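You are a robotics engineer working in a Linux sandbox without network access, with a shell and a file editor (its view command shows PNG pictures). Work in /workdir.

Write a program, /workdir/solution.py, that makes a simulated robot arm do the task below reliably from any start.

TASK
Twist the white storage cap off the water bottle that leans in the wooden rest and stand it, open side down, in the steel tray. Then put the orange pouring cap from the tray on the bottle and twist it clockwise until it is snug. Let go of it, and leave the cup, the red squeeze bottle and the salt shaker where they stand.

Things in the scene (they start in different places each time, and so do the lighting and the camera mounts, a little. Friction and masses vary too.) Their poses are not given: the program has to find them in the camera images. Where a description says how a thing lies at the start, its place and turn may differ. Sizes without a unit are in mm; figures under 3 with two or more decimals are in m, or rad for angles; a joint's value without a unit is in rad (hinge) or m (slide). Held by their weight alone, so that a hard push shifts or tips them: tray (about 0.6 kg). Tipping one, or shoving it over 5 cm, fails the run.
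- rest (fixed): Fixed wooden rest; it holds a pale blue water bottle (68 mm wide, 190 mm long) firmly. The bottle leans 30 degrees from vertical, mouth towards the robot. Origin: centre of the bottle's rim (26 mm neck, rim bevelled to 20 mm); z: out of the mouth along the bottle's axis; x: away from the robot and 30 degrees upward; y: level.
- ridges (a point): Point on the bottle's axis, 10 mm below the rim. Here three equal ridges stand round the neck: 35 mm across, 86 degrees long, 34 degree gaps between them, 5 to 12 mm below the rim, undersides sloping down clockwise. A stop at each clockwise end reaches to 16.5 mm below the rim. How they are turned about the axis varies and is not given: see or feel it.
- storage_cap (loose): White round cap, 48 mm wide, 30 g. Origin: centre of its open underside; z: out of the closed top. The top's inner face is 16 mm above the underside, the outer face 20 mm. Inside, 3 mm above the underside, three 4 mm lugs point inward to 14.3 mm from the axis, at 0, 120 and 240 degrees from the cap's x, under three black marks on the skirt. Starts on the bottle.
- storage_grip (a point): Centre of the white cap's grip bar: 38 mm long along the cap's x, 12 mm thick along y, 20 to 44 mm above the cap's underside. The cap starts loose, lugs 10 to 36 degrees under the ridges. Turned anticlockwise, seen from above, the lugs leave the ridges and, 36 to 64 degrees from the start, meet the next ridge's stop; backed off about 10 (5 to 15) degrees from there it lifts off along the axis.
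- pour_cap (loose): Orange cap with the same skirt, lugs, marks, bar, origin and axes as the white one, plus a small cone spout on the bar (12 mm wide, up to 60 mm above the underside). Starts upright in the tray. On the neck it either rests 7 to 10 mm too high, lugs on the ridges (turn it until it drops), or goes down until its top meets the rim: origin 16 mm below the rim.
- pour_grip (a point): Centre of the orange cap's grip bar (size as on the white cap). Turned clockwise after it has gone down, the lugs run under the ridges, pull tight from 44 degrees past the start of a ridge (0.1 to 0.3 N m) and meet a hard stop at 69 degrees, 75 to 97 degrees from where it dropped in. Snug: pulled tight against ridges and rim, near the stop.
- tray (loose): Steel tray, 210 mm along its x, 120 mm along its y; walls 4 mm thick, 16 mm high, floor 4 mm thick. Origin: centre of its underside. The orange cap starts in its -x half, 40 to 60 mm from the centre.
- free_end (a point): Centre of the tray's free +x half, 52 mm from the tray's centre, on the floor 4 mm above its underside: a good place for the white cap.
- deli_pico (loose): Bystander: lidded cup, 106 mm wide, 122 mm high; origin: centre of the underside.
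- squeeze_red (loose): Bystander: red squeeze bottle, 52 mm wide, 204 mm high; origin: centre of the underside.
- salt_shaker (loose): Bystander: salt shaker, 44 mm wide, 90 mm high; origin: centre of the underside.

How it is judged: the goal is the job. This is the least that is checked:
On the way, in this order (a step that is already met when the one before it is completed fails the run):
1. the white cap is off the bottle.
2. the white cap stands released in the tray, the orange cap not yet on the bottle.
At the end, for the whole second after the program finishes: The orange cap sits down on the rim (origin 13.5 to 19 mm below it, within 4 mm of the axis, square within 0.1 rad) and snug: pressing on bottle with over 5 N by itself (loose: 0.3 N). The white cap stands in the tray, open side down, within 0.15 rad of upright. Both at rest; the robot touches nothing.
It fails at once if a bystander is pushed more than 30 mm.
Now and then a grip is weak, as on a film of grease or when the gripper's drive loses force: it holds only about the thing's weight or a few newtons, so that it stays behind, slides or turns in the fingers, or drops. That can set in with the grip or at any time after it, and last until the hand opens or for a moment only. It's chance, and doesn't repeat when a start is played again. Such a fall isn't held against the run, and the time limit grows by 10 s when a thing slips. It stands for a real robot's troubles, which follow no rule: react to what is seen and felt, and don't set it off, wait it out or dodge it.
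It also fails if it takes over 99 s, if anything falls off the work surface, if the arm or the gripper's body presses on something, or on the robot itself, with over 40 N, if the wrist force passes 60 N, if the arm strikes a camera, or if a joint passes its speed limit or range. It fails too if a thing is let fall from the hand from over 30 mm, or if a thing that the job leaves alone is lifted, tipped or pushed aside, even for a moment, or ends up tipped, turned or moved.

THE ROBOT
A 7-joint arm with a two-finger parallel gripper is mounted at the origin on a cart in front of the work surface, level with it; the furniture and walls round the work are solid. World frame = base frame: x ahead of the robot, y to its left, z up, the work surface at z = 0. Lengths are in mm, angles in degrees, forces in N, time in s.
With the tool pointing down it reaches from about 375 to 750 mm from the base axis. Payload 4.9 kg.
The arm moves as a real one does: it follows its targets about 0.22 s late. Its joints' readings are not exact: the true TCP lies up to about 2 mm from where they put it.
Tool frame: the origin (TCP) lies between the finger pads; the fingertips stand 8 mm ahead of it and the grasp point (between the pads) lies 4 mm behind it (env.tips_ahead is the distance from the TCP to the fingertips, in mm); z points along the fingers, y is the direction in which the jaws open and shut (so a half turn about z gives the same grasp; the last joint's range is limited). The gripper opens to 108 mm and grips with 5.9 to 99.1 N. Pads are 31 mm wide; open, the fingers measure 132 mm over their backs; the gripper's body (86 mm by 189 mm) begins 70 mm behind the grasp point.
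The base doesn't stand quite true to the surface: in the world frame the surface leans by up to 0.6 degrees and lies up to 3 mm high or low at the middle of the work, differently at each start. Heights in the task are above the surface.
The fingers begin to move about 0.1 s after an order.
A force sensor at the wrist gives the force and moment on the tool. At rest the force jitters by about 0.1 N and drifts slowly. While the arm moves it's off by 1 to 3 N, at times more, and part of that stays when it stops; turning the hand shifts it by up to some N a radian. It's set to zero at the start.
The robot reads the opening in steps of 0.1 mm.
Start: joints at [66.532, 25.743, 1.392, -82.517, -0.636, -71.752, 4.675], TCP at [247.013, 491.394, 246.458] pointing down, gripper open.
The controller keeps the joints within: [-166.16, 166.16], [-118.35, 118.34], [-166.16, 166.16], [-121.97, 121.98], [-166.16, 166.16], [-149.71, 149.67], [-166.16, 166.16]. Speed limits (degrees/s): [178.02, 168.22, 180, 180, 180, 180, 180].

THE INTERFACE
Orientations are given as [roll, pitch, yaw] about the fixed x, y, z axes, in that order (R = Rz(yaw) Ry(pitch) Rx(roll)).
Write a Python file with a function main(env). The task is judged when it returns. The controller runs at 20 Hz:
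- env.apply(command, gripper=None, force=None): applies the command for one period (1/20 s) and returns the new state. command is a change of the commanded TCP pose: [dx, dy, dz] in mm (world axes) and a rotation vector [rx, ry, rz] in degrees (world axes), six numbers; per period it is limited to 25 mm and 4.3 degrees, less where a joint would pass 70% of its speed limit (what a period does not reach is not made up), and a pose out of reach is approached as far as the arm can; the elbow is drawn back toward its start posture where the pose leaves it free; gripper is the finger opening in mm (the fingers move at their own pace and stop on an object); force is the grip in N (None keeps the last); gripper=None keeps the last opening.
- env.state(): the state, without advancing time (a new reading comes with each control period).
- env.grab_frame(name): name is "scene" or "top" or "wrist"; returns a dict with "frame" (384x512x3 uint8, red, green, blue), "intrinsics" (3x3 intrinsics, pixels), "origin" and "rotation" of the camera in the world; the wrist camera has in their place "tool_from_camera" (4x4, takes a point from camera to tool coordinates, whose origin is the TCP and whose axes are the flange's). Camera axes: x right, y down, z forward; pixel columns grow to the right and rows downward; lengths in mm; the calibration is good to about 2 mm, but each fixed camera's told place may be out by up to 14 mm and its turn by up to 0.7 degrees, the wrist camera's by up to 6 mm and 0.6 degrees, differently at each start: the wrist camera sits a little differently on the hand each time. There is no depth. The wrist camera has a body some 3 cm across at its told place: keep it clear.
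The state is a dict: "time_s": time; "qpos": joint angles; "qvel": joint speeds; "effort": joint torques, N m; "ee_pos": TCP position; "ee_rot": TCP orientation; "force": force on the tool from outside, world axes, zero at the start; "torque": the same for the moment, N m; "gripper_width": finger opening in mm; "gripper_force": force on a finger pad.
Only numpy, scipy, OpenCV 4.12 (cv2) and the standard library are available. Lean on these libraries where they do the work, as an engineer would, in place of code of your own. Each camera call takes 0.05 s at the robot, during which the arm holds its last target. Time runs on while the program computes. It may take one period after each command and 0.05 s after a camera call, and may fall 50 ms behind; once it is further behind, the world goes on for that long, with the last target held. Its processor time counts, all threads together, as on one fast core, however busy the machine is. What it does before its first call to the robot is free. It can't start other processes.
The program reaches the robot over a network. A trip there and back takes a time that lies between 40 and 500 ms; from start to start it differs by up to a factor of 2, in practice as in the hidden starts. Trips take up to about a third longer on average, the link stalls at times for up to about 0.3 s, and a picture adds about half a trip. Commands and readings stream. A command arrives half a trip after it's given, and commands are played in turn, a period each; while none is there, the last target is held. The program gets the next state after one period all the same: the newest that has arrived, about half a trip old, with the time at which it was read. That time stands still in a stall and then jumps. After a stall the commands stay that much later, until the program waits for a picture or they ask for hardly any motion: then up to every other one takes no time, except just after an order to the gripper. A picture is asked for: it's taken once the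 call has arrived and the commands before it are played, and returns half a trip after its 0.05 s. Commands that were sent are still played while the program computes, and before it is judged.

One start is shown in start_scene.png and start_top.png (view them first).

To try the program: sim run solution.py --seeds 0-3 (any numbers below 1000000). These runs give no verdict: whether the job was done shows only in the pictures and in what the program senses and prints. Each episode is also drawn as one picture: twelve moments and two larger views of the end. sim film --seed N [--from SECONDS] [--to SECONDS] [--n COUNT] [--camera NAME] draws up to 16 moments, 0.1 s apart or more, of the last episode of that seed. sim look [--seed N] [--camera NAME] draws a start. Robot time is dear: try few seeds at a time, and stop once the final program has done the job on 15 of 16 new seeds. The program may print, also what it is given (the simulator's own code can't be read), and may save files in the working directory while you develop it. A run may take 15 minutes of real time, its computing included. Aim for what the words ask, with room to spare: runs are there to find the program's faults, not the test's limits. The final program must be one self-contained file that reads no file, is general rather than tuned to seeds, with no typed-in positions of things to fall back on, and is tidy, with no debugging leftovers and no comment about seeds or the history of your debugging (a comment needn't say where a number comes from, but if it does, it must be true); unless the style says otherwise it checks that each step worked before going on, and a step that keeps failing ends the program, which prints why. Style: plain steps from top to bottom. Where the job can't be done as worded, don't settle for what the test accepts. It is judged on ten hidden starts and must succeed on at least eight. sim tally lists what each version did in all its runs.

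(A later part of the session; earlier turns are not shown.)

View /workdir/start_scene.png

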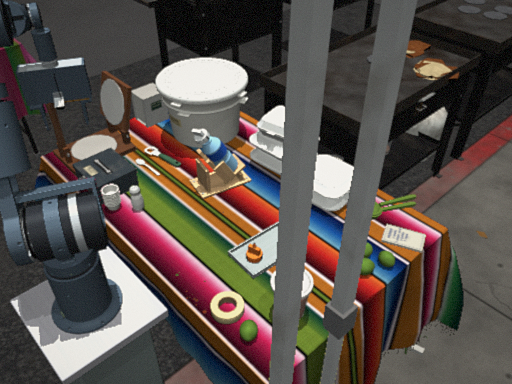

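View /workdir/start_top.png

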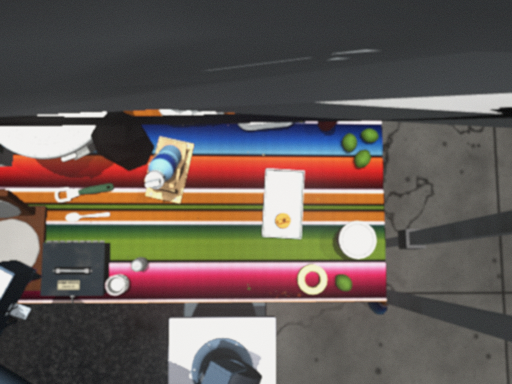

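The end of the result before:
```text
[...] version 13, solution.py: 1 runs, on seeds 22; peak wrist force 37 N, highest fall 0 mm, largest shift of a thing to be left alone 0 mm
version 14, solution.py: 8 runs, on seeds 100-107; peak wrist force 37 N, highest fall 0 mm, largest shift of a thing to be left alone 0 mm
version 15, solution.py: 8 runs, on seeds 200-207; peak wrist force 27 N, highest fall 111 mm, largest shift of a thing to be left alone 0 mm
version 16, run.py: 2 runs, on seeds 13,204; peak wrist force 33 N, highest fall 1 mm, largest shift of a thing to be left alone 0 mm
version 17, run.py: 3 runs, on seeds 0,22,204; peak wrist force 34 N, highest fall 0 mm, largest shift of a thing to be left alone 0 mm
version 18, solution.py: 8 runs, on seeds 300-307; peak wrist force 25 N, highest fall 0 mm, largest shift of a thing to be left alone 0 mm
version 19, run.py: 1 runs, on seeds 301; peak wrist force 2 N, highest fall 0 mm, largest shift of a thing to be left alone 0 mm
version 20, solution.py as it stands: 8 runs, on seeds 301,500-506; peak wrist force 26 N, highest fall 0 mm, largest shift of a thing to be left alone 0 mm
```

```bash
cd /workdir && sed -n 364,620p solution.py
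```

```bash
cd /workdir && sed -n 620,870p solution.py; tail -8 solution.py; ls pics | tail -30
```

```text
    if white.any():
        rims = on_plane(view, mount, np.argwhere(white)[:, ::-1] * 3.0, height)
        yaws = np.arange(-45, 46, 5)
        scores = bottle_scores(view, mount, rims, yaws)
        i, j = np.unravel_index(scores.argmax(), scores.shape)
        if scores[i, j] > 2.0:
            return np.r_[rims[j], yaws[i]]
    raise Failure("the bottle with its white cap is not in sight")


def on_plane(view, mount, uv, height):
    """World points at the given height that the pixels look at."""
    camera = view.camera(mount)
    rays = np.c_[(uv - view.K[:2, 2]) / np.diag(view.K)[:2], np.ones(len(uv))] @ camera[:3, :3].T
    return camera[:3, 3] + rays * ((height - camera[2, 3]) / rays[:, 2:])


def cap_template(view, shape, camera_from_cap, size):
    """The cap drawn about the pixel of its centre: silhouette, black marks and edge directions."""
    centre = view.pixels(carry(camera_from_cap, CAP_CENTRE))
    eye = inv(camera_from_cap)[:3, 3]

    def place(points):
        return view.pixels(carry(camera_from_cap, points)) - centre + size

    def paint(image, points):
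        cv2.fillConvexPoly(image, cv2.convexHull((place(points) * 16).astype(np.int32)), 1, cv2.LINE_8, 4)

    body, marks = np.zeros((2, 2 * size + 1, 2 * size + 1), np.uint8)
    for solid in shape.corners:
        paint(body, solid)
    for a in MARKS:
        if eye[0] * np.cos(a) + eye[1] * np.sin(a) > CAP_RADIUS:
            paint(marks, np.array([on_wall(CAP_RADIUS, a + s, z) for s in (-0.07, 0.07) for z in (3, 15)]))
    template = np.dstack([body * (1 - marks), marks, np.zeros(body.shape + (2,))]).astype(np.float32)
    template *= (np.linalg.norm(eye) / view.K[0, 0]) ** 2
    samples = shape.outline(eye)
    uv = place(samples[:, :3])
    along = place(samples[:, :3] + samples[:, 3:]) - uv
    double = 2 * np.arctan2(along[:, 1], along[:, 0])
    col, row = np.clip(np.round(uv), 0, 2 * size).astype(int).T
    template[row, col, 2:] = -10 * np.c_[np.cos(double), np.sin(double)]
    return template


def cap_evidence(view, colour, mount):
    """The picture's counterpart of cap_template. Edge directions are held as doubled angles."""
    value = view.hsv[..., 2].astype(np.float32)
    around = cv2.morphologyEx(value, cv2.MORPH_CLOSE, np.ones((11, 11), np.uint8))
    dark = np.clip(2 * (around - value) / (around + 20), 0, 1)
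    gx, gy = (cv2.Sobel(view.tone, -1, *order, scale=1 / 8) for order in ((1, 0), (0, 1)))
    xx, yy, xy = ((a * b).sum(2) for a, b in ((gx, gx), (gy, gy), (gx, gy)))
    edges = cv2.GaussianBlur(np.dstack([xx - yy, 2 * xy]) / (xx + yy + 0.002)[..., None], (0, 0), 0.7)
    return np.dstack([2 * view.colour(colour) - 1, 8 * (dark - 0.15), edges]) * view.clear(mount, 2)[..., None]


def search_cap(views, cap, poses, mount, reach):
    """Slide each candidate pose's template over each view, up to reach pixels.
    Returns the best candidate and its centre pixel in each view."""
    scores, centres = np.zeros(len(poses)), np.zeros((len(poses), len(views), 2))
    for j, view in enumerate(views):
        from_world = inv(view.camera(mount))
        in_camera = carry(from_world @ poses[0], CAP_CENTRE)
        size = int(46 * view.K[0, 0] / in_camera[2])
        middle = np.round(view.pixels(in_camera))
        span = 2 * (size + reach) + 1
        window = cv2.warpAffine(cap_evidence(view, cap.colour, mount),
                                np.c_[np.eye(2), size + reach - middle], (span, span))
        for i, pose in enumerate(poses):
            template = cap_template(view, cap.shape, from_world @ pose, size)
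            _, score, _, at = cv2.minMaxLoc(cv2.matchTemplate(window, template, cv2.TM_CCORR))
            scores[i] += score
            centres[i, j] = middle + at - reach
    best = scores.argmax()
    return poses[best], centres[best]


def triangulate(views, centres, point, spread, mount, mount_spread):
    """The world point, and the camera mount, that explain one pixel in each view."""
    def residuals(u):
        p, m = point + u[:3] * spread, mount + u[3:] * mount_spread
        return np.r_[np.ravel([view.project(p, m) for view in views] - centres), u]

    u = least_squares(residuals, np.zeros(9), method="lm").x
    return point + u[:3] * spread, mount + u[3:] * mount_spread


def rough_cap(views, cap, pose, spread, mount, mount_spread):
    """From a cap's rough place and axis to its place and turn, near enough for the edge fit."""
    for step, reach in ((30, 32), (6, 6)):
        poses = [pose @ turn(z=spin) for spin in range(0, 360, step)]
        pose, centres = search_cap(views, cap, poses, mount, reach)
        before = carry(pose, CAP_CENTRE)
        after, mount = triangulate(views, centres, before, spread, mount, mount_spread)
        pose = shift(*(after - before)) @ pose
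    return pose, mount


def fit_bottle(views, rough_rim):
    """The rim's pose, the white cap's pose and the camera mount, from views all round the cap."""
    cap, mount = rough_cap(views, WHITE, rim_pose(*rough_rim) @ shift(z=-SEAT),
                           20, np.zeros(6), MOUNT_SPREAD)

    def poses(x):
        rim = rim_pose(*x[:4]) @ turn(y=x[4])
        return [rim, rim @ shift(x[5], x[6], -SEAT) @ turn(z=x[7])]

    centre, yaws = (cap @ shift(z=SEAT))[:3, 3], rough_rim[3] + np.arange(-20, 21)
    yaw = yaws[sum(bottle_scores(view, mount, centre[None], yaws) for view in views[:2]).argmax()]
    start = np.r_[centre, yaw, 0, 0, 0, heading(inv(rim_pose(*centre, yaw)) @ cap)]
    x, mount, share = fit(views, [BOTTLE, WHITE.shape], poses, start, [10, 10, 10, 10, 0.3, 1.5, 1.5, 10],
                          mount, MOUNT_SPREAD, (8, 5, 3, 2, 1.5))
    if share.min() < 0.45:
        raise Failure("the bottle and its white cap do not match the pictures")
    return *poses(x), mount


def fit_cap(views, cap, guess, mount, wobble):
    """A cap's pose near a guess whose turn need not be known, and the share of its edges found."""
    pose, _ = rough_cap(views, cap, guess, 10, mount, 0.0)
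    x, _, share = fit(views, [cap.shape], lambda x: [pose @ nudge(x)], np.zeros(6),
                      [5, 5, 5, wobble, wobble, 10], mount)
    return pose @ nudge(x), share[0]


def colour_share(view, cap, pose, mount):
    """How much of the top of a cap at this pose shows the cap's colour."""
    return sample(view.colour(cap.colour), view.project(carry(pose, ring(17, 20, 12)), mount)).mean()


def plan_view(view, mount, image, height, pitch):
    """An image laid out on a level plane, with the matrix from its pixels to world x, y."""
    rows, cols = image.shape[:2]
    corners = np.array([(0, 0), (cols, 0), (cols, rows), (0, rows)], np.float32)
    ground = on_plane(view, mount, corners, height)[:, :2]
    low = ground.min(0)
    size = np.ceil((ground.max(0) - low) / pitch).astype(int)
    H = cv2.getPerspectiveTransform(corners, ((ground - low) / pitch).astype(np.float32))
    return cv2.warpPerspective(image, H, tuple(size)), np.c_[np.eye(2) * pitch, low]


def spot_tray(view, mount):
    """Rough pose of the tray: a grey rectangle with the orange cap in its -x half."""
    pitch = 4.0
    grey, to_world = plan_view(view, mount, view.colour("grey"), TRAY_WALL, pitch)
    orange, _ = plan_view(view, mount, view.colour("orange"), TRAY_WALL, pitch)
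    y, x = np.mgrid[-36:37, -36:37] * pitch
    best = (0, None)
    for yaw in range(0, 360, 4):
        c, s = np.cos(np.radians(yaw)), np.sin(np.radians(yaw))
        along, across = c * x + s * y, c * y - s * x
        out = np.maximum(abs(along) - TRAY_HALF[0], abs(across) - TRAY_HALF[1])
        floor, band = out < 0, (out > 2) & (out < 16)
        spot = np.hypot(along + 50, across) < 24
        score = (cv2.filter2D(grey, -1, floor / floor.sum() - band / band.sum())
                 + cv2.filter2D(orange, -1, 0.2 * spot / spot.sum()))
        _, top, _, at = cv2.minMaxLoc(score)
        if top > best[0]:
            best = (top, shift(*to_world @ np.r_[at, 1]) @ turn(z=yaw))
    if best[0] < 0.55:
        raise Failure("the tray with the orange cap is not in sight")
    return best[1]


def fit_tray(view, tray, mount):
    x, _, _ = fit([view], [TRAY], lambda x: [tray @ shift(x[0], x[1]) @ turn(z=x[2])],
                  np.zeros(3), [10, 10, 5], mount, reaches=(10, 5, 3))
    return tray @ shift(x[0], x[1]) @ turn(z=x[2])


def fit_in_hand(view, cap, held, mount):
    """Check a held cap against its expected pose in the tool frame. Returns the pose in which
    it is seen and whether it has slid; between flat pads it can only shift and pitch."""
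    def poses(x):
        return [view.tool @ shift(*x[:3]) @ turn(y=x[3]) @ held]

    def attempt(start, spread, reaches):
        x, _, share = fit([view], [cap.shape], poses, np.array(start, float), spread, mount, reaches=reaches)
        return share[0], x

    share, x = attempt((0, 0, 0, 0), [1, 0.5, 1.5, 1], (3, 2, 1.5))
    if share > 0.6:
        return inv(view.tool) @ poses(x)[0], False
    moved, y = max((attempt((dx, 0, dz, pitch), [3, 0.5, 3, 5], (6, 3, 1.5))
                    for dx in (-5, 0, 5) for dz in (2, 9) for pitch in (-12, 0, 12)), key=lambda found: found[0])
    if share > 0.35 and moved < share + 0.2:
        return inv(view.tool) @ poses(x)[0], False
    return inv(view.tool) @ poses(y)[0], True


def mark_faces_camera(view, seen, mount):
    """Whether the held orange cap's skirt has a mark under the camera's end of the bar."""
    front = 0.0 if seen[0, 0] > 0 else np.pi
    skirt = np.array([[on_wall(CAP_RADIUS, front + a, z) for z in range(7, 16, 2)]
                      for a in (0, -0.05, 0.05, -0.3, 0.3)])
    rgb = sample(view.rgb.astype(np.float32), view.project(carry(view.tool @ seen, skirt), mount)).mean(1)
    redness = (rgb[:, 0] - rgb[:, 2]) / (rgb[:, 0] + 30)
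    return redness[:3].min() < 0.6 * redness[3:].mean()


def spot_strays(view, before, cap, mount):
    """Places on the work surface where something of the cap's colour has appeared, best first."""
    pitch = 3.0
    changed = np.abs(view.tone - before.tone).max(2) > 0.07
    found = view.colour(cap.colour) * changed * view.clear(mount, 2)
    plan, to_world = plan_view(view, mount, found, CAP_CENTRE[2], pitch)
    radius = np.hypot(*np.mgrid[-14:15, -14:15]) * pitch
    disc, band = radius < CAP_RADIUS - 2, (radius > CAP_RADIUS + 6) & (radius < CAP_RADIUS + 18)
    score = cv2.filter2D(plan, -1, disc / disc.sum() - band / band.sum())
    places = []
    for _ in range(3):
        _, top, _, at = cv2.minMaxLoc(score)
        if top > 0.2:
            places.append(shift(*to_world @ np.r_[at, 1], TRAY_FLOOR / 2))
        cv2.circle(score, at, 12, 0, -1)
    return places


# ---------------------------------------------------------------- the arm

LIGHT, FIRM, HARD = 10.0, 35.0, 90.0    # a light grip lets the bar slide before a push grows large
SHOULDER = np.array([0.0, 0.0, 293.0])
WRIST = np.array([0.0, 0.0, -346.0])    # the wrist's centre in the tool frame


class Arm:
    """Keeps track of the commanded tool pose and moves it smoothly."""

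    def __init__(self, env):
        self.env = env
        self.state = env.state()
        self.target = self.pose
        self.bias = np.zeros(6)
        self.grip, self.ordered = FIRM, None
        self.carrying = False
        self.views = []             # pictures taken since the hand last held something

    @property
    def pose(self):
        T = shift(*self.state["ee_pos"])
        T[:3, :3] = Rotation.from_euler("xyz", self.state["ee_rot"], degrees=True).as_matrix()
        return T

    @property
    def width(self):
        return self.state["gripper_width"]

    @property
    def wrench(self):
        return np.r_[self.state["force"], self.state["torque"]] - self.bias

    def weak(self, grip=LIGHT):
        """Whether the pads press with clearly less than the given force."""
        return self.state["gripper_force"] < 0.6 * grip

    def step(self, target=None, gripper=None, force=None):
        target = self.target if target is None else target
```

```text
        target = self.target if target is None else target
        command = np.r_[target[:3, 3] - self.target[:3, 3], rotvec(target @ inv(self.target))]
        self.grip = self.grip if force is None else force
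        # A carried cap is squeezed harder for as long as the fingers' drive falls short.
        short = self.ordered == HARD and self.state["gripper_force"] < 0.8 * HARD
        order = HARD if self.carrying and (self.weak() or short) else self.grip
        self.state = self.env.apply(command, gripper=gripper, force=None if order == self.ordered else order)
        self.ordered = order
        self.target = target
        if self.carrying and self.width < BAR_THICKNESS - 4:
            self.carrying = False
            raise Slip("the cap has left the fingers")

    def hold(self, periods):
        for _ in range(periods):
            self.step()

    def tare(self):
        readings = []
        for _ in range(3):
            self.step()
            readings.append(self.wrench)
        self.bias = self.bias + np.mean(readings, axis=0)

    def move(self, *goals, speed=380.0, spin=80.0):
        """Straight moves through the goals, with a gentle start and end and rounded corners."""
        poses = (self.target, *goals)
        knots = np.array([np.r_[T[:3, 3], hand_angles(T)] for T in poses])
        wrists = np.array([carry(T, WRIST) for T in poses])
        swings = np.diff(np.degrees(np.arctan2(wrists[:, 1], wrists[:, 0])))
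        cramped = np.linalg.norm(wrists - SHOULDER, axis=1) < 420
        steps = []
        for leg, swing, slow in zip(np.diff(knots, axis=0), swings, cramped[:-1] | cramped[1:]):
            # With the elbow fully bent, the controller needs time to swing it aside.
            pace = min(speed, 130) if slow else speed
            # The last joint also makes up for the arm's swing; past its limit, motion would be lost.
            last_joint = abs(leg[5] - 1.4 * swing)
            seconds = max(np.linalg.norm(leg[:3]) / pace, np.linalg.norm(leg[3:]) / spin, last_joint / 95)
            periods = int(RATE * seconds) + 1
            steps += [leg / periods] * periods
        for point in knots[0] + np.cumsum(convolve(steps, np.full((6, 1), 1 / 6)), axis=0):
            self.step(hand_pose(point[:3], point[3:]))

    def settle(self, close=0.0):
        """Wait until fresh readings show the arm at rest, or within close of its target."""
        begun, calm = self.state["time_s"], 0
        for _ in range(3 * RATE):
            before, then = self.pose, self.state["time_s"]
            self.step()
            now = self.state["time_s"]
            if now > then:
                change, left = inv(before) @ self.pose, inv(self.target) @ self.pose
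                still = np.linalg.norm(change[:3, 3]) < 0.12 and np.linalg.norm(rotvec(change)) < 0.05
                there = np.linalg.norm(left[:3, 3]) < 0.8 and np.linalg.norm(rotvec(left)) < 0.3
                calm = calm + 1 if still else 0
                near = np.linalg.norm(left[:3, 3]) < close and np.linalg.norm(rotvec(left)) < 0.4 * close
                if near or calm and there or calm > 3 and now > begun + 0.7:
                    return

    def go(self, *goals, speed=380.0, within=1.0, rest=True):
        """Move through free space and see that the arm arrives, making up what the controller left out."""
        for _ in range(6):
            self.move(*goals, speed=speed)
            self.settle(0.0 if rest else within)
            goals = goals[-1:]
            left = inv(goals[0]) @ self.pose
            if np.linalg.norm(left[:3, 3]) < within and np.linalg.norm(rotvec(left)) < 0.4 * within:
                return
            self.hold(4)
            self.target = self.pose
        raise Failure("the arm cannot reach a pose that it needs")

    def look(self):
        shot = self.env.grab_frame("wrist")
        self.step()
        self.views.append(View(shot, self.pose, self.width))
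        return self.views[-1]

    def look_from(self, *goals):
        self.go(*goals, within=8)
        view = self.look()
        self.target = self.pose     # at rest by now: drop what is left of any offset
        return view

    def fingers(self, opening, force=None):
        """Order the fingers and wait until they stand still."""
        self.step(gripper=opening, force=force)
        start, begun, calm = self.width, self.state["time_s"], 0
        for _ in range(3 * RATE):
            before, then = self.width, self.state["time_s"]
            self.step()
            if self.state["time_s"] > then:
                calm = calm + 1 if abs(self.width - before) < 0.15 else 0
                if calm >= 2 and (abs(self.width - start) > 1 or self.state["time_s"] > begun + 0.7):
                    return

    def yielding_step(self, axis, advance=0.0, spin=0.0, press=None):
        """One period along and about the z of the frame `axis`, giving way to side forces;
        with press given, also holding that force along the axis."""
        force = self.wrench[:3] @ axis[:3, :3]
        side = np.linalg.norm(force[:2])
        give = np.r_[force[:2] * 0.3 * np.clip(side - 2, 0, 10) / max(side, 1e-6), 0] / RATE
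        if press is not None:
            give[2] = 0.03 * np.clip(force[2] - press, -15, 30) / RATE
        target = turn(*(spin * axis[:3, 2])) @ self.target
        target[:3, 3] = self.target[:3, 3] + axis[:3, :3] @ (give + (0, 0, advance))
        self.step(target)

    def slide(self, axis, distance, lead, limit):
        """Move along the axis until the force against the move passes limit (then True).
        The target never runs more than lead ahead of the reading, which bounds the overshoot."""
        way = np.sign(distance) * axis[:3, 2]
        left = abs(distance)
        for _ in range(int(RATE * (2 + abs(distance) / lead))):
            ahead = (self.target - self.pose)[:3, 3] @ way
            if -self.wrench[:3] @ way > limit:
                return True
            if left < 1e-6:
                return False
            advance = np.clip(min(lead - ahead, lead / 6), 0, left)
            self.yielding_step(axis, advance=np.sign(distance) * advance)
            left -= advance
        return True

    def twist(self, axis, angle, lead, limit, press):
        """Turn about the axis until the torque against the turn passes limit (then True).
        As in slide, lead bounds the overshoot."""
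        way, width = np.sign(angle), self.width
        left = abs(angle)
        for _ in range(int(RATE * (2 + abs(angle) / lead))):
            ahead = way * rotvec(self.target @ inv(self.pose)) @ axis[:3, 2]
            if -way * self.wrench[3:] @ axis[:3, 2] > limit:
                return True
            if self.weak() or self.width > width + 1.2:
                raise Slip("the grip is too weak to turn the cap", axis @ shift(z=-SEAT))
            if left < 1e-6:
                break
            spin = np.clip(min(lead - ahead, lead / 7), 0, left)
            self.yielding_step(axis, spin=way * spin, press=press)
            left -= spin
        return False

    def untwist(self, axis, tool, angle):
        """Turn the target to angle past the given tool pose, and let the arm catch up."""
        spin = rotvec(tool @ inv(self.target)) @ axis[:3, 2] + angle
        for _ in range(6):
            self.yielding_step(axis, spin=spin / 6, press=0)
        for _ in range(2 * RATE):
            if abs(rotvec(self.target @ inv(self.pose)) @ axis[:3, 2]) < 2.5:
                break
            self.yielding_step(axis, press=0)


# ---------------------------------------------------------------- the job

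TRIES = 4
SURVEY = shift(410, 45, 420) @ turn(y=-12) @ FLIP   # overlooks the work area
OVERHEAD = 320.0            # TCP height at which the hand passes over the bottle
GRIP_HEIGHT = 34.0          # TCP above the cap's underside: fingertips 6 mm clear of its top
OPEN, WIDE = 40.0, 108.0
BACK_OFF = 10.0             # from a ridge's stop to the middle of the gap
FULL_TURN = 86.0            # from the middle of the gap to the hard stop
MATCHED = 0.5               # share of a cap's edges that must be found
UP = np.eye(4)
SQUARE = FLIP @ shift(z=-GRIP_HEIGHT)               # a squarely held cap in the tool frame
ORANGE_START = shift(-50, 0, TRAY_FLOOR)            # in the tray's frame
WHITE_SPOT = shift(32, 0, TRAY_FLOOR)               # in its free half, not far out


def raised(tool, height):
    return shift(z=max(height - tool[2, 3], 0)) @ tool


def nearest_turn(pose, held, period, spin):
    """Of a cap pose's turns by period, the one that the hand holds with its spin nearest the given one."""
    return pose @ turn(z=period * np.round((spin - hand_angles(pose @ inv(held))[2]) / period))


def on_neck(scene, pose):
    x, y, z = (inv(scene.rim) @ pose)[:3, 3]
    return np.hypot(x, y) < 20 and abs(z + SEAT) < 25


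def height_on_neck(scene, pose):
    return (inv(scene.rim) @ pose)[2, 3] + SEAT


def turn_on_neck(scene, pose):
    """How far the lugs have been turned clockwise from the middle of the gaps."""
    return wrap(scene.gap - heading(inv(scene.rim) @ pose) - 45, 120) + 45


def stands_in_tray(scene, pose):
    x, y, z = (inv(scene.tray) @ pose)[:3, 3]
    return (abs(x) < TRAY_HALF[0] - CAP_RADIUS and abs(y) < TRAY_HALF[1] - CAP_RADIUS
            and abs(z - TRAY_FLOOR) < 9 and tilt(pose) < 7)


def near_route(scene, pose):
    """Whether a place is near the way from the bottle to the tray; a fallen cap is sought only there."""
    way, off = (scene.tray - scene.rim)[:2, 3], (pose - scene.rim)[:2, 3]
    return np.linalg.norm(off - np.clip(off @ way / (way @ way), 0.1, 0.9) * way) < 140


def side_view(rim):
    """A tool pose from which the camera sees the length of the bottle and the side of its cap."""
    return rim @ turn(y=LEAN) @ shift(-15, 0, 80) @ turn(y=-5) @ FLIP


def beside_neck(scene, pose, tool):
    """The tool pose moved from over the neck towards pose, and a little away from the robot,
    where the elbow would run out of bend."""
    way = (pose - scene.rim)[:3, 3] * (1, 1, 0)
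    return shift(*(90 * way / np.linalg.norm(way) + (35, 0, 0))) @ tool


def clearance(scene, tool):
    """About how far the hand stays from the bottle and its rest, coming straight down to a pose."""
    level = shift(z=-scene.rim[2, 3]) @ scene.rim @ turn(y=LEAN)
    obstacle = np.vstack([carry(level, box((-40, 150), (-55, 55), (0, 15))),
                          carry(scene.rim, box((-45, 45), (-45, 45), (-BOTTLE_LENGTH, -70))),
                          carry(scene.rim, ring(18, 0, 8))])
    planes = ConvexHull(obstacle).equations
    hand = np.vstack([box((-16, 16), (-32, 32), (8,)),
                      box((-43, 0, 43), np.linspace(-95, 95, 7), (-74,)),
                      box((60, 95), (-25, 10), (-165,))])
    points = np.vstack([carry(shift(z=dz) @ tool, hand) for dz in range(0, 200, 20)])
    return (points @ planes[:, :3].T + planes[:, 3]).max(1).min()


def survey(arm):
    """Find the bottle, its white cap and the tray, and calibrate the wrist camera on the way."""
    mount = np.zeros(6)
    overview = arm.look_from(raised(arm.target, SURVEY[2, 3]), SURVEY)
    rough = spot_bottle(overview, mount)
    rim = rim_pose(*rough)
    arm.look_from(side_view(rim))
    for spin in (-40, 70):
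        arm.look_from(rim @ shift(z=65) @ turn(z=spin - rough[3]) @ FLIP)
    arm.step(gripper=OPEN)
    rim, white, mount = fit_bottle(arm.views, rough)
    tray = fit_tray(overview, spot_tray(overview, mount), mount)
    scene = SimpleNamespace(overview=overview, mount=mount, rim=rim, tray=tray)
    # The gaps' angle about the neck, as a cap's heading: a guess until the stop has been felt.
    scene.gap = heading(inv(rim) @ white) + 40
    # The hand's spin over the neck at which the last joint is in the middle of its range.
    scene.mid_spin = hand_angles(arm.pose)[2] + arm.state["qpos"][6]
    return scene, white


def inspect(arm, scene, cap, guess, count):
def main(env):
    arm = Arm(env)
    try:
        scene, white = survey(arm)
        stand_white_in_tray(arm, scene, white)
        fit_orange_on_bottle(arm, scene)
    except Failure as failure:
        print(f"Stopped: {failure}.")
look_17.png
look_18.png
look_19.png
look_2.png
look_20.png
look_21.png
look_22.png
look_23.png
look_24.png
look_25.png
look_26.png
look_27.png
look_28.png
look_29.png
look_3.png
look_30.png
look_31.png
look_32.png
look_4.png
look_5.png
look_6.png
look_7.png
look_8.png
look_9.png
part_0_6.png
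part_1_6.png
part_2_22.png
part_3_103.png
part_4_106.png
part_5_204.png
```

```bash
cd /workdir && ls -t pics/film_* | head -10
```

```text
pics/film_73_506.png
pics/film_73_505.png
pics/film_73_504.png
pics/film_73_503.png
pics/film_73_502.png
pics/film_73_501.png
pics/film_73_500.png
pics/film_73_301.png
pics/film_65_301.png
pics/film_64_307.png
```

View /workdir/pics/film_73_501.png

View /workdir/pics/film_73_301.png

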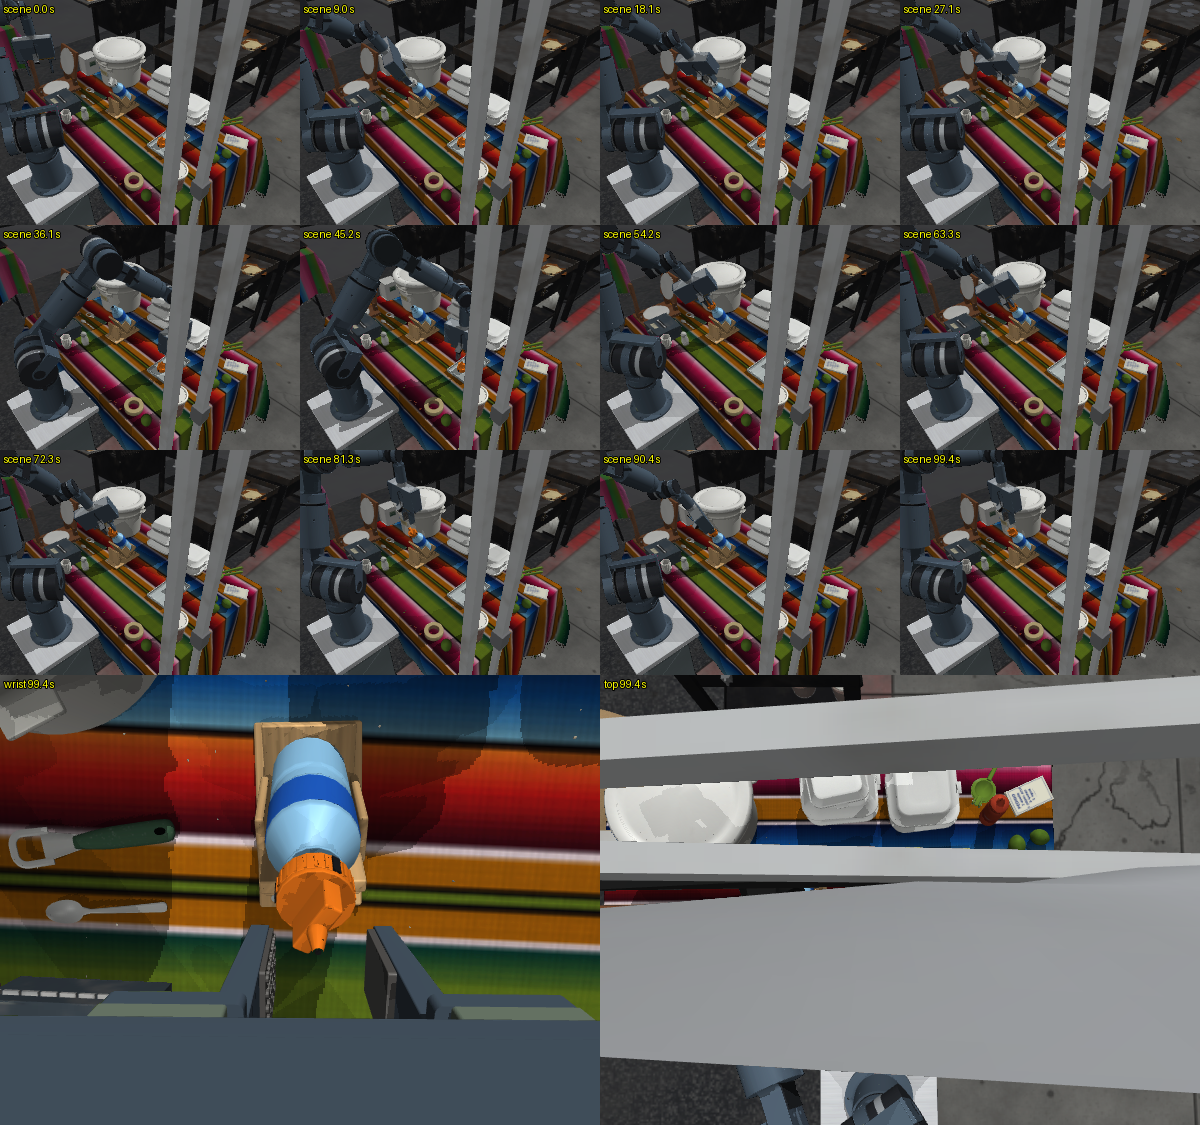

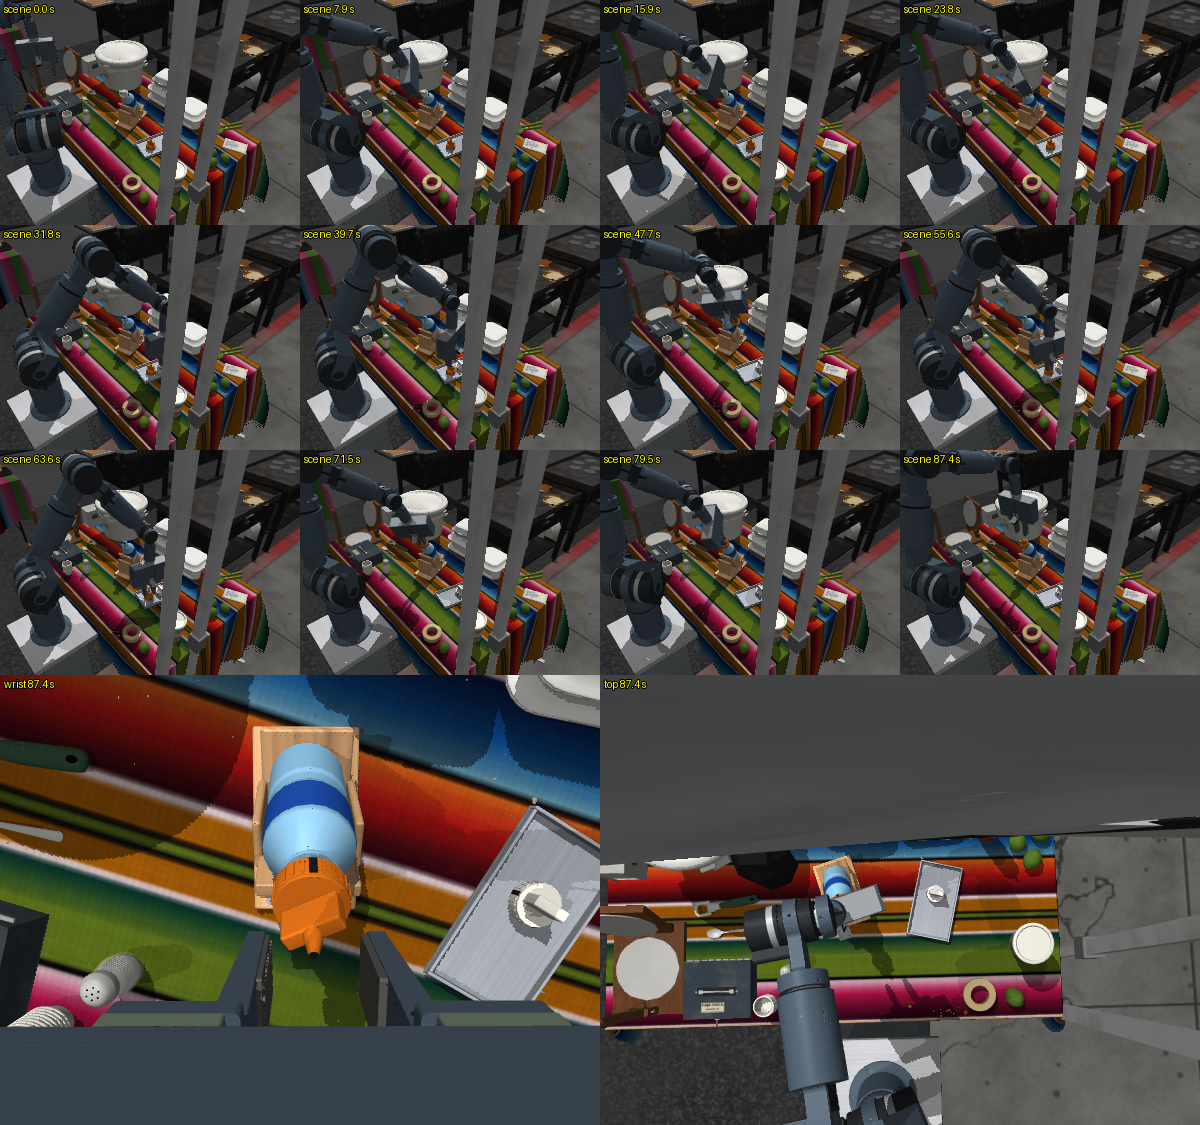

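```bash
cd /workdir && sim run solution.py --seeds 507-511 | grep -v -e "printed:" -e drawn
```

```text
seed 507: ran (65.5 s, 3.77 s of it while the program computed)
  peaks (forces smoothed over 0.04 s; joint_speed as a share of its limit): {'wrist_N': 22.2, 'joint_speed': 0.59}
    The white cap stands in the tray at (32, -1) mm, 1 degrees off upright.
    The orange cap is at the hard stop, turned 85 degrees, 17.9 mm below the rim.
seed 508: ran (59.98 s, 3.08 s of it while the program computed)
  peaks (forces smoothed over 0.04 s; joint_speed as a share of its limit): {'wrist_N': 20.42, 'joint_speed': 0.57}
    The white cap stands in the tray at (33, -0) mm, 2 degrees off upright.
    The orange cap is at the hard stop, turned 86 degrees, 17.3 mm below the rim.
seed 509: ran (63.05 s, 2.97 s of it while the program computed)
  peaks (forces smoothed over 0.04 s; joint_speed as a share of its limit): {'wrist_N': 24.07, 'joint_speed': 0.6}
    The white cap stands in the tray at (32, 0) mm, 1 degrees off upright.
    The orange cap is at the hard stop, turned 86 degrees, 15.7 mm below the rim.
seed 510: ran (58.63 s, 3.31 s of it while the program computed)
  peaks (forces smoothed over 0.04 s; joint_speed as a share of its limit): {'wrist_N': 24.25, 'joint_speed': 0.62}
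    The white cap stands in the tray at (31, 1) mm, 1 degrees off upright.
    The orange cap is at the hard stop, turned 85 degrees, 16.8 mm below the rim.
seed 511: ran (58.79 s, 2.73 s of it while the program computed)
  peaks (forces smoothed over 0.04 s; joint_speed as a share of its limit): {'wrist_N': 24.32, 'joint_speed': 0.6}
    The white cap stands in the tray at (32, 1) mm, 1 degrees off upright.
    The orange cap is at the hard stop, turned 85 degrees, 16.3 mm below the rim.
5 run
```

```bash
cd /workdir && sim run solution.py --seeds 512-515 | grep -v -e "printed:" -e drawn; sim tally | tail -2
```

```text
seed 512: ran (63.68 s, 3.02 s of it while the program computed)
  peaks (forces smoothed over 0.04 s; joint_speed as a share of its limit): {'wrist_N': 22.05, 'joint_speed': 0.58}
    The white cap stands in the tray at (32, -1) mm, 1 degrees off upright.
    The orange cap is at the hard stop, turned 86 degrees, 17.2 mm below the rim.
seed 513: ran (60.84 s, 3.24 s of it while the program computed)
  peaks (forces smoothed over 0.04 s; joint_speed as a share of its limit): {'wrist_N': 22.58, 'joint_speed': 0.65}
    The white cap stands in the tray at (33, -1) mm, 2 degrees off upright.
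    The orange cap is at the hard stop, turned 86 degrees, 17.3 mm below the rim.
seed 514: ran (58.85 s, 3.08 s of it while the program computed)
  peaks (forces smoothed over 0.04 s; joint_speed as a share of its limit): {'wrist_N': 23.0, 'joint_speed': 0.58}
    The white cap stands in the tray at (32, -0) mm, 1 degrees off upright.
    The orange cap is at the hard stop, turned 86 degrees, 16.6 mm below the rim.
seed 515: ran (65.75 s, 2.95 s of it while the program computed)
  peaks (forces smoothed over 0.04 s; joint_speed as a share of its limit): {'wrist_N': 25.36, 'joint_speed': 0.42}
    The white cap stands in the tray at (32, -3) mm, 5 degrees off upright.
    The orange cap is at the hard stop, turned 86 degrees, 15.9 mm below the rim.
4 run
version 19, run.py: 1 runs, on seeds 301; peak wrist force 2 N, highest fall 0 mm, largest shift of a thing to be left alone 0 mm
version 20, solution.py as it stands: 17 runs, on seeds 301,500-515; peak wrist force 26 N, highest fall 0 mm, largest shift of a thing to be left alone 0 mm
```

```bash
cd /workdir && python3 - <<'E'
import cv2,glob,os,numpy as np
ims=[]
for s in range(500,516):
    f=max(glob.glob(f'pics/film_*_{s}.png'),key=os.path.getmtime)
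    im=cv2.imread(f)[675:]
    im=cv2.resize(im,(800,300),interpolation=cv2.INTER_AREA)
    cv2.putText(im,str(s),(330,25),0,0.9,(0,255,255),2)
    ims.append(im)
for k in range(2):
    cv2.imwrite(f'ends{k}.png',np.vstack([np.hstack(ims[8*k+2*i:8*k+2*i+2]) for i in range(4)]))
E
sim film --seed 515 --from 27 --to 42 --n 12 --camera wrist
awk 'length>120' solution.py | wc -l; grep -n -i -E "seed|debug|pickle|open\(|note\(|TODO" solution.py; python3 -m pyflakes solution.py 2>&1 | head
```

View /workdir/ends0.png

View /workdir/ends1.png

```text
picture: /workdir/pics/part_6_515.png
0
```

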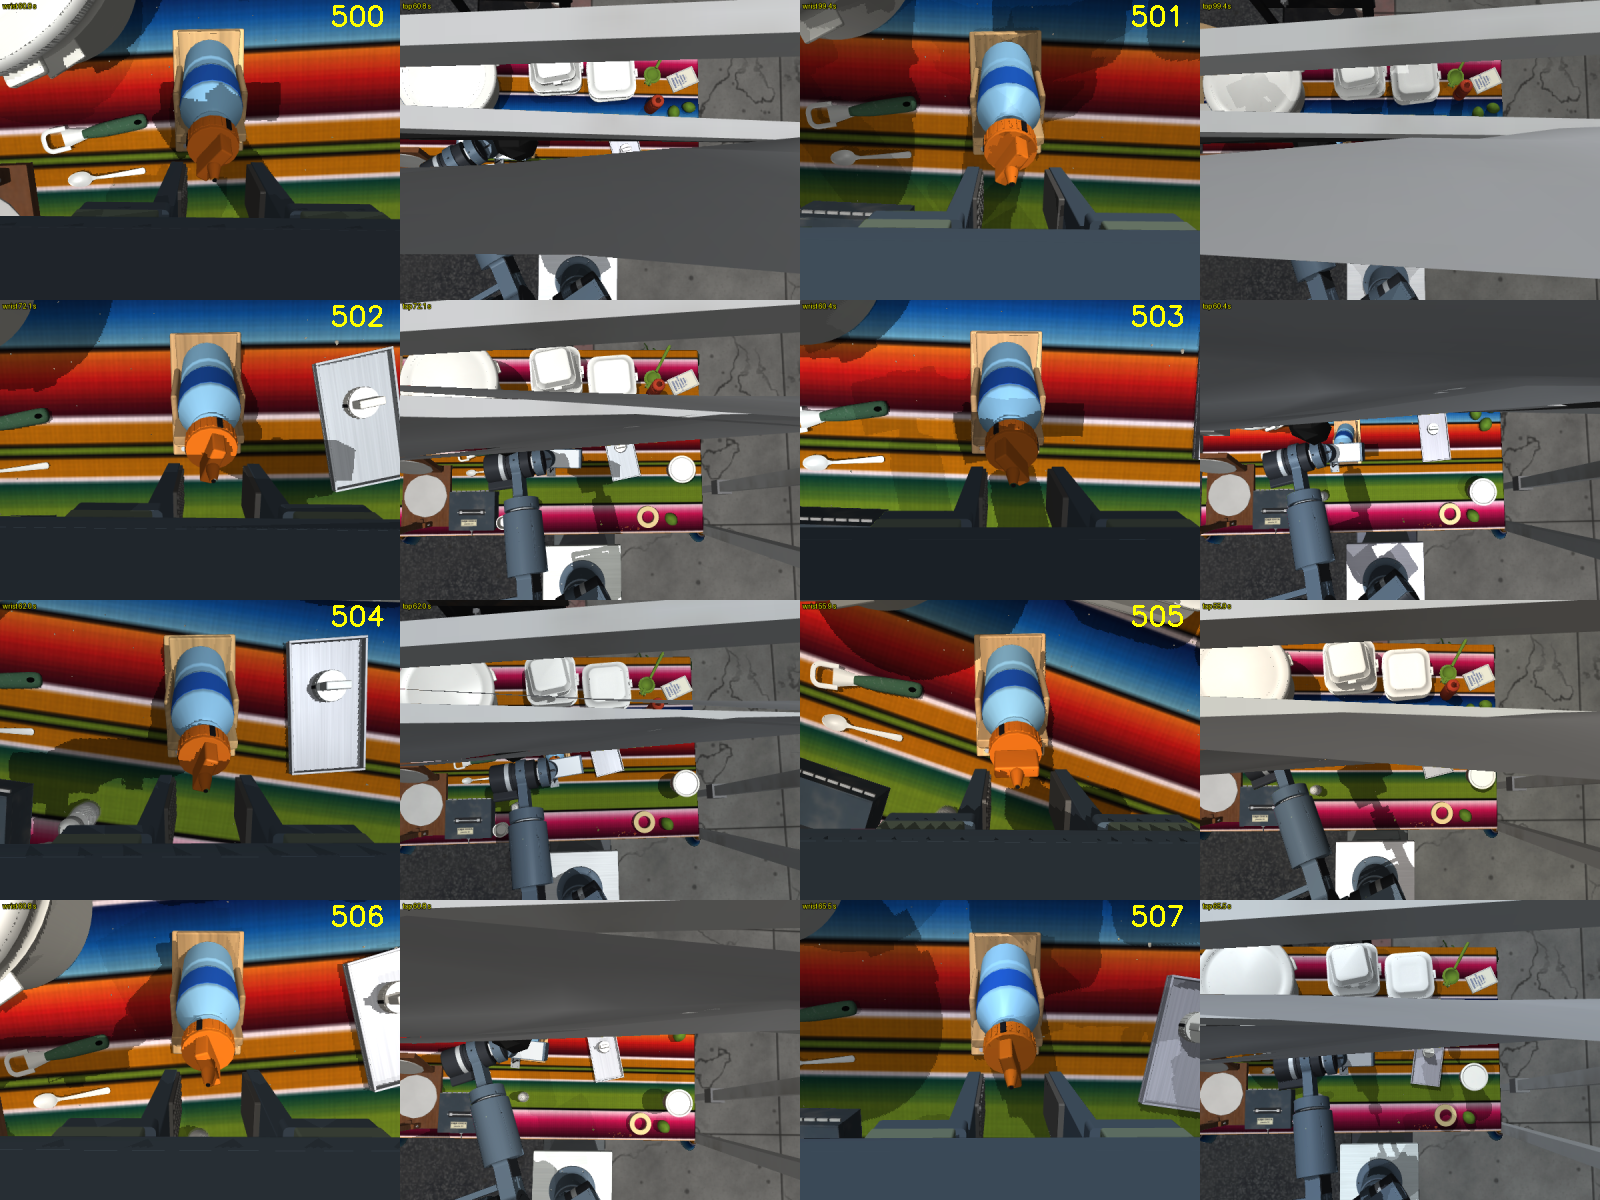

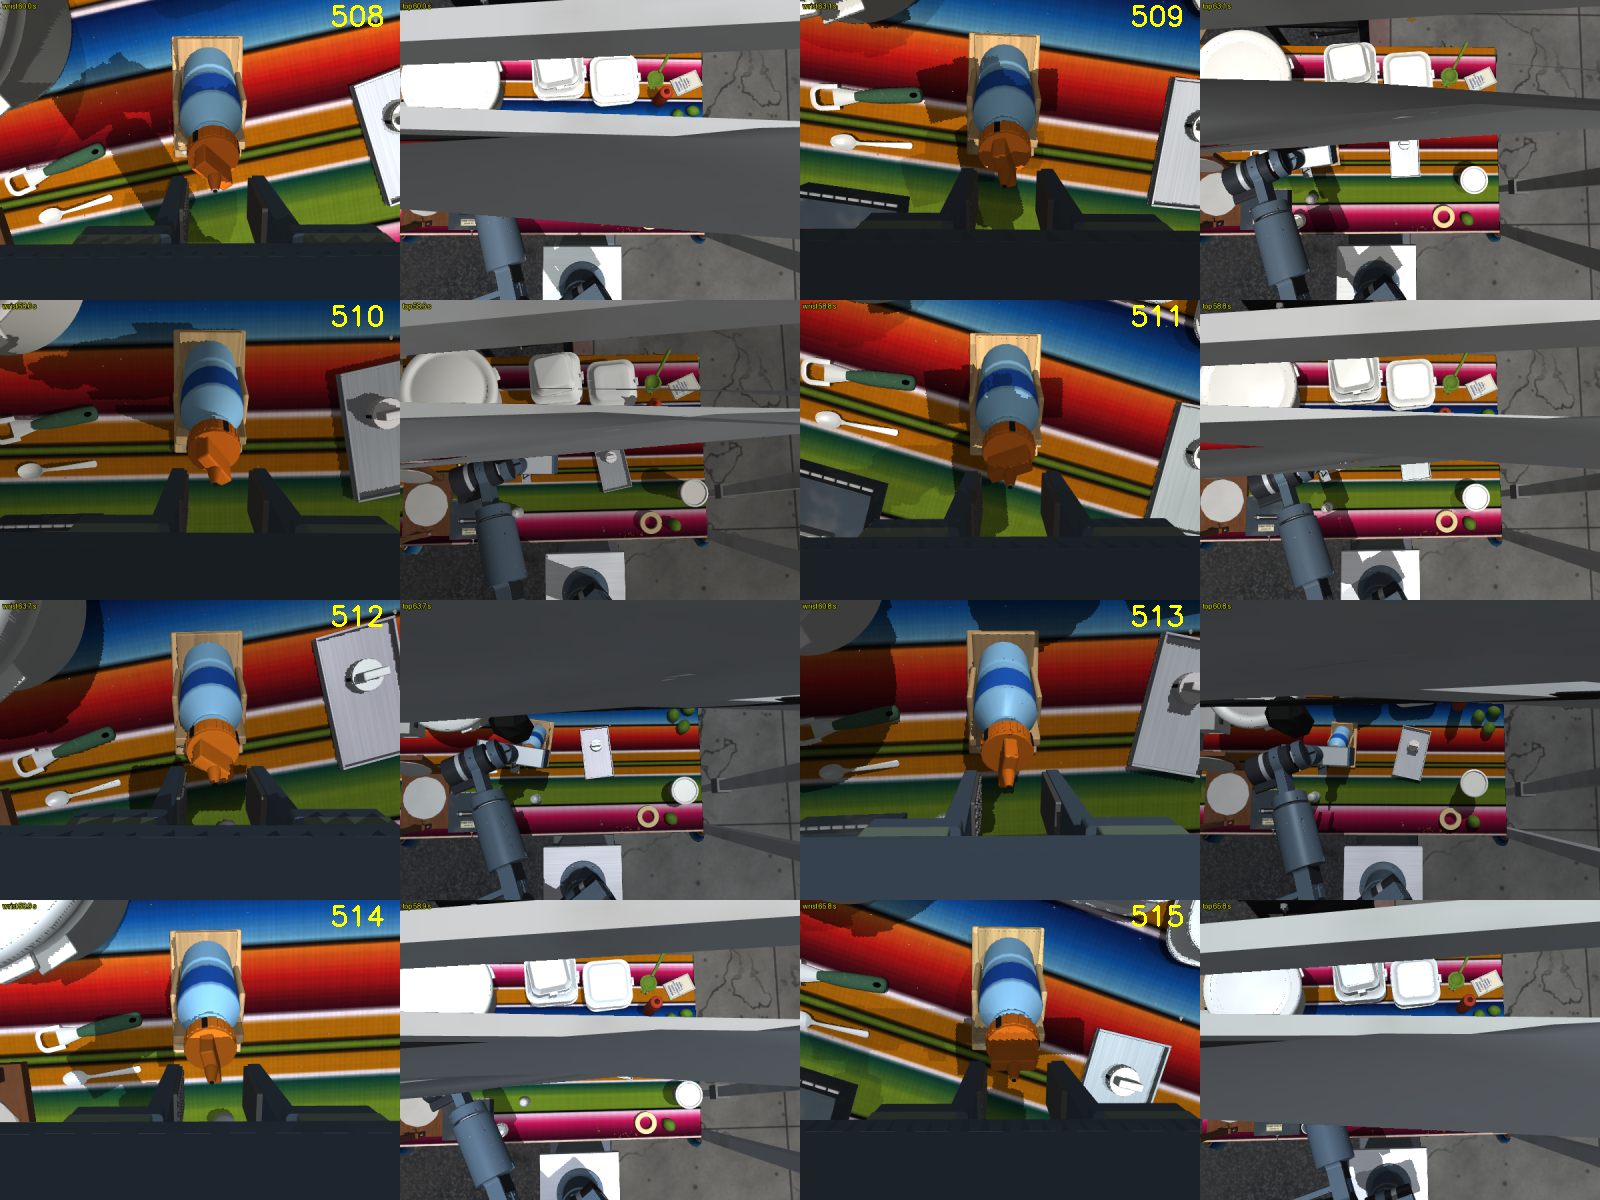

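View /workdir/pics/part_6_515.png

```bash
cd /workdir && sim tally | head -5; sim tally | tail -1; wc -l solution.py
```

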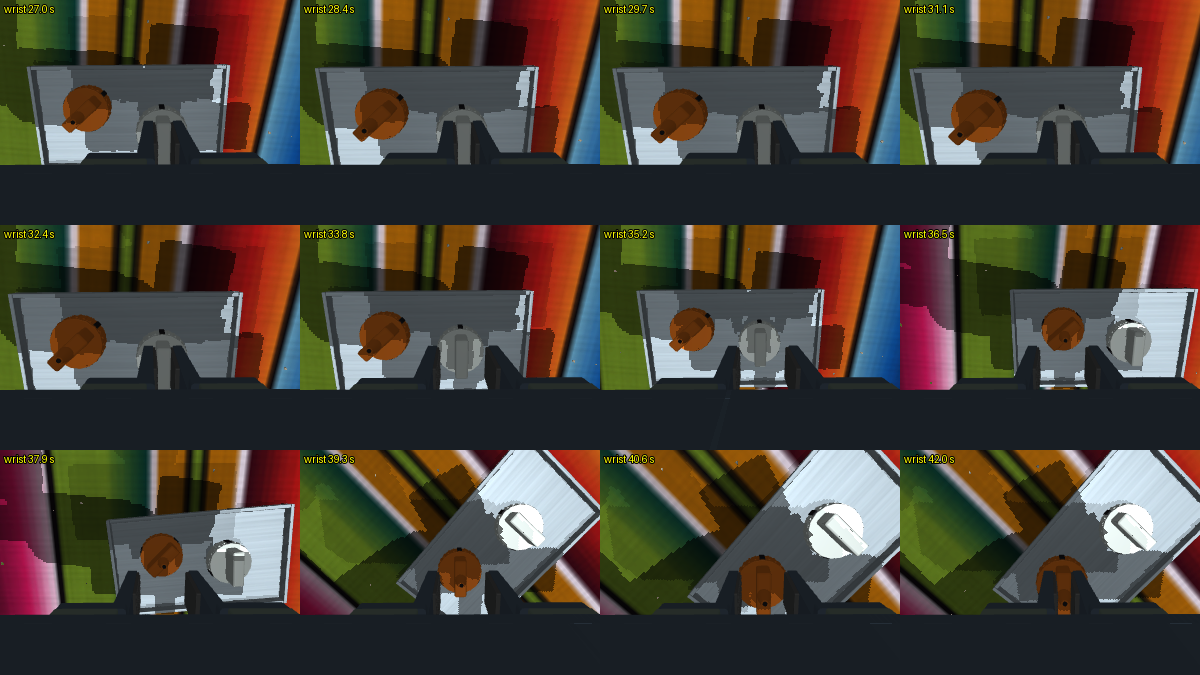

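```text
versions 1-8: 13 runs
version 9, run.py: 6 runs, on seeds 1,5-9; peak wrist force 23 N, highest fall 0 mm, largest shift of a thing to be left alone 0 mm
version 10, run.py: 4 runs, on seeds 7,10-12; peak wrist force 27 N, highest fall 175 mm, largest shift of a thing to be left alone 11 mm
version 11, run.py: 8 runs, on seeds 13-20; peak wrist force 26 N, highest fall 0 mm, largest shift of a thing to be left alone 0 mm
version 12, run.py: 3 runs, on seeds 21-23; peak wrist force 19 N, highest fall 151 mm, largest shift of a thing to be left alone 0 mm
version 20, solution.py as it stands: 17 runs, on seeds 301,500-515; peak wrist force 26 N, highest fall 0 mm, largest shift of a thing to be left alone 0 mm
1163 solution.py
```

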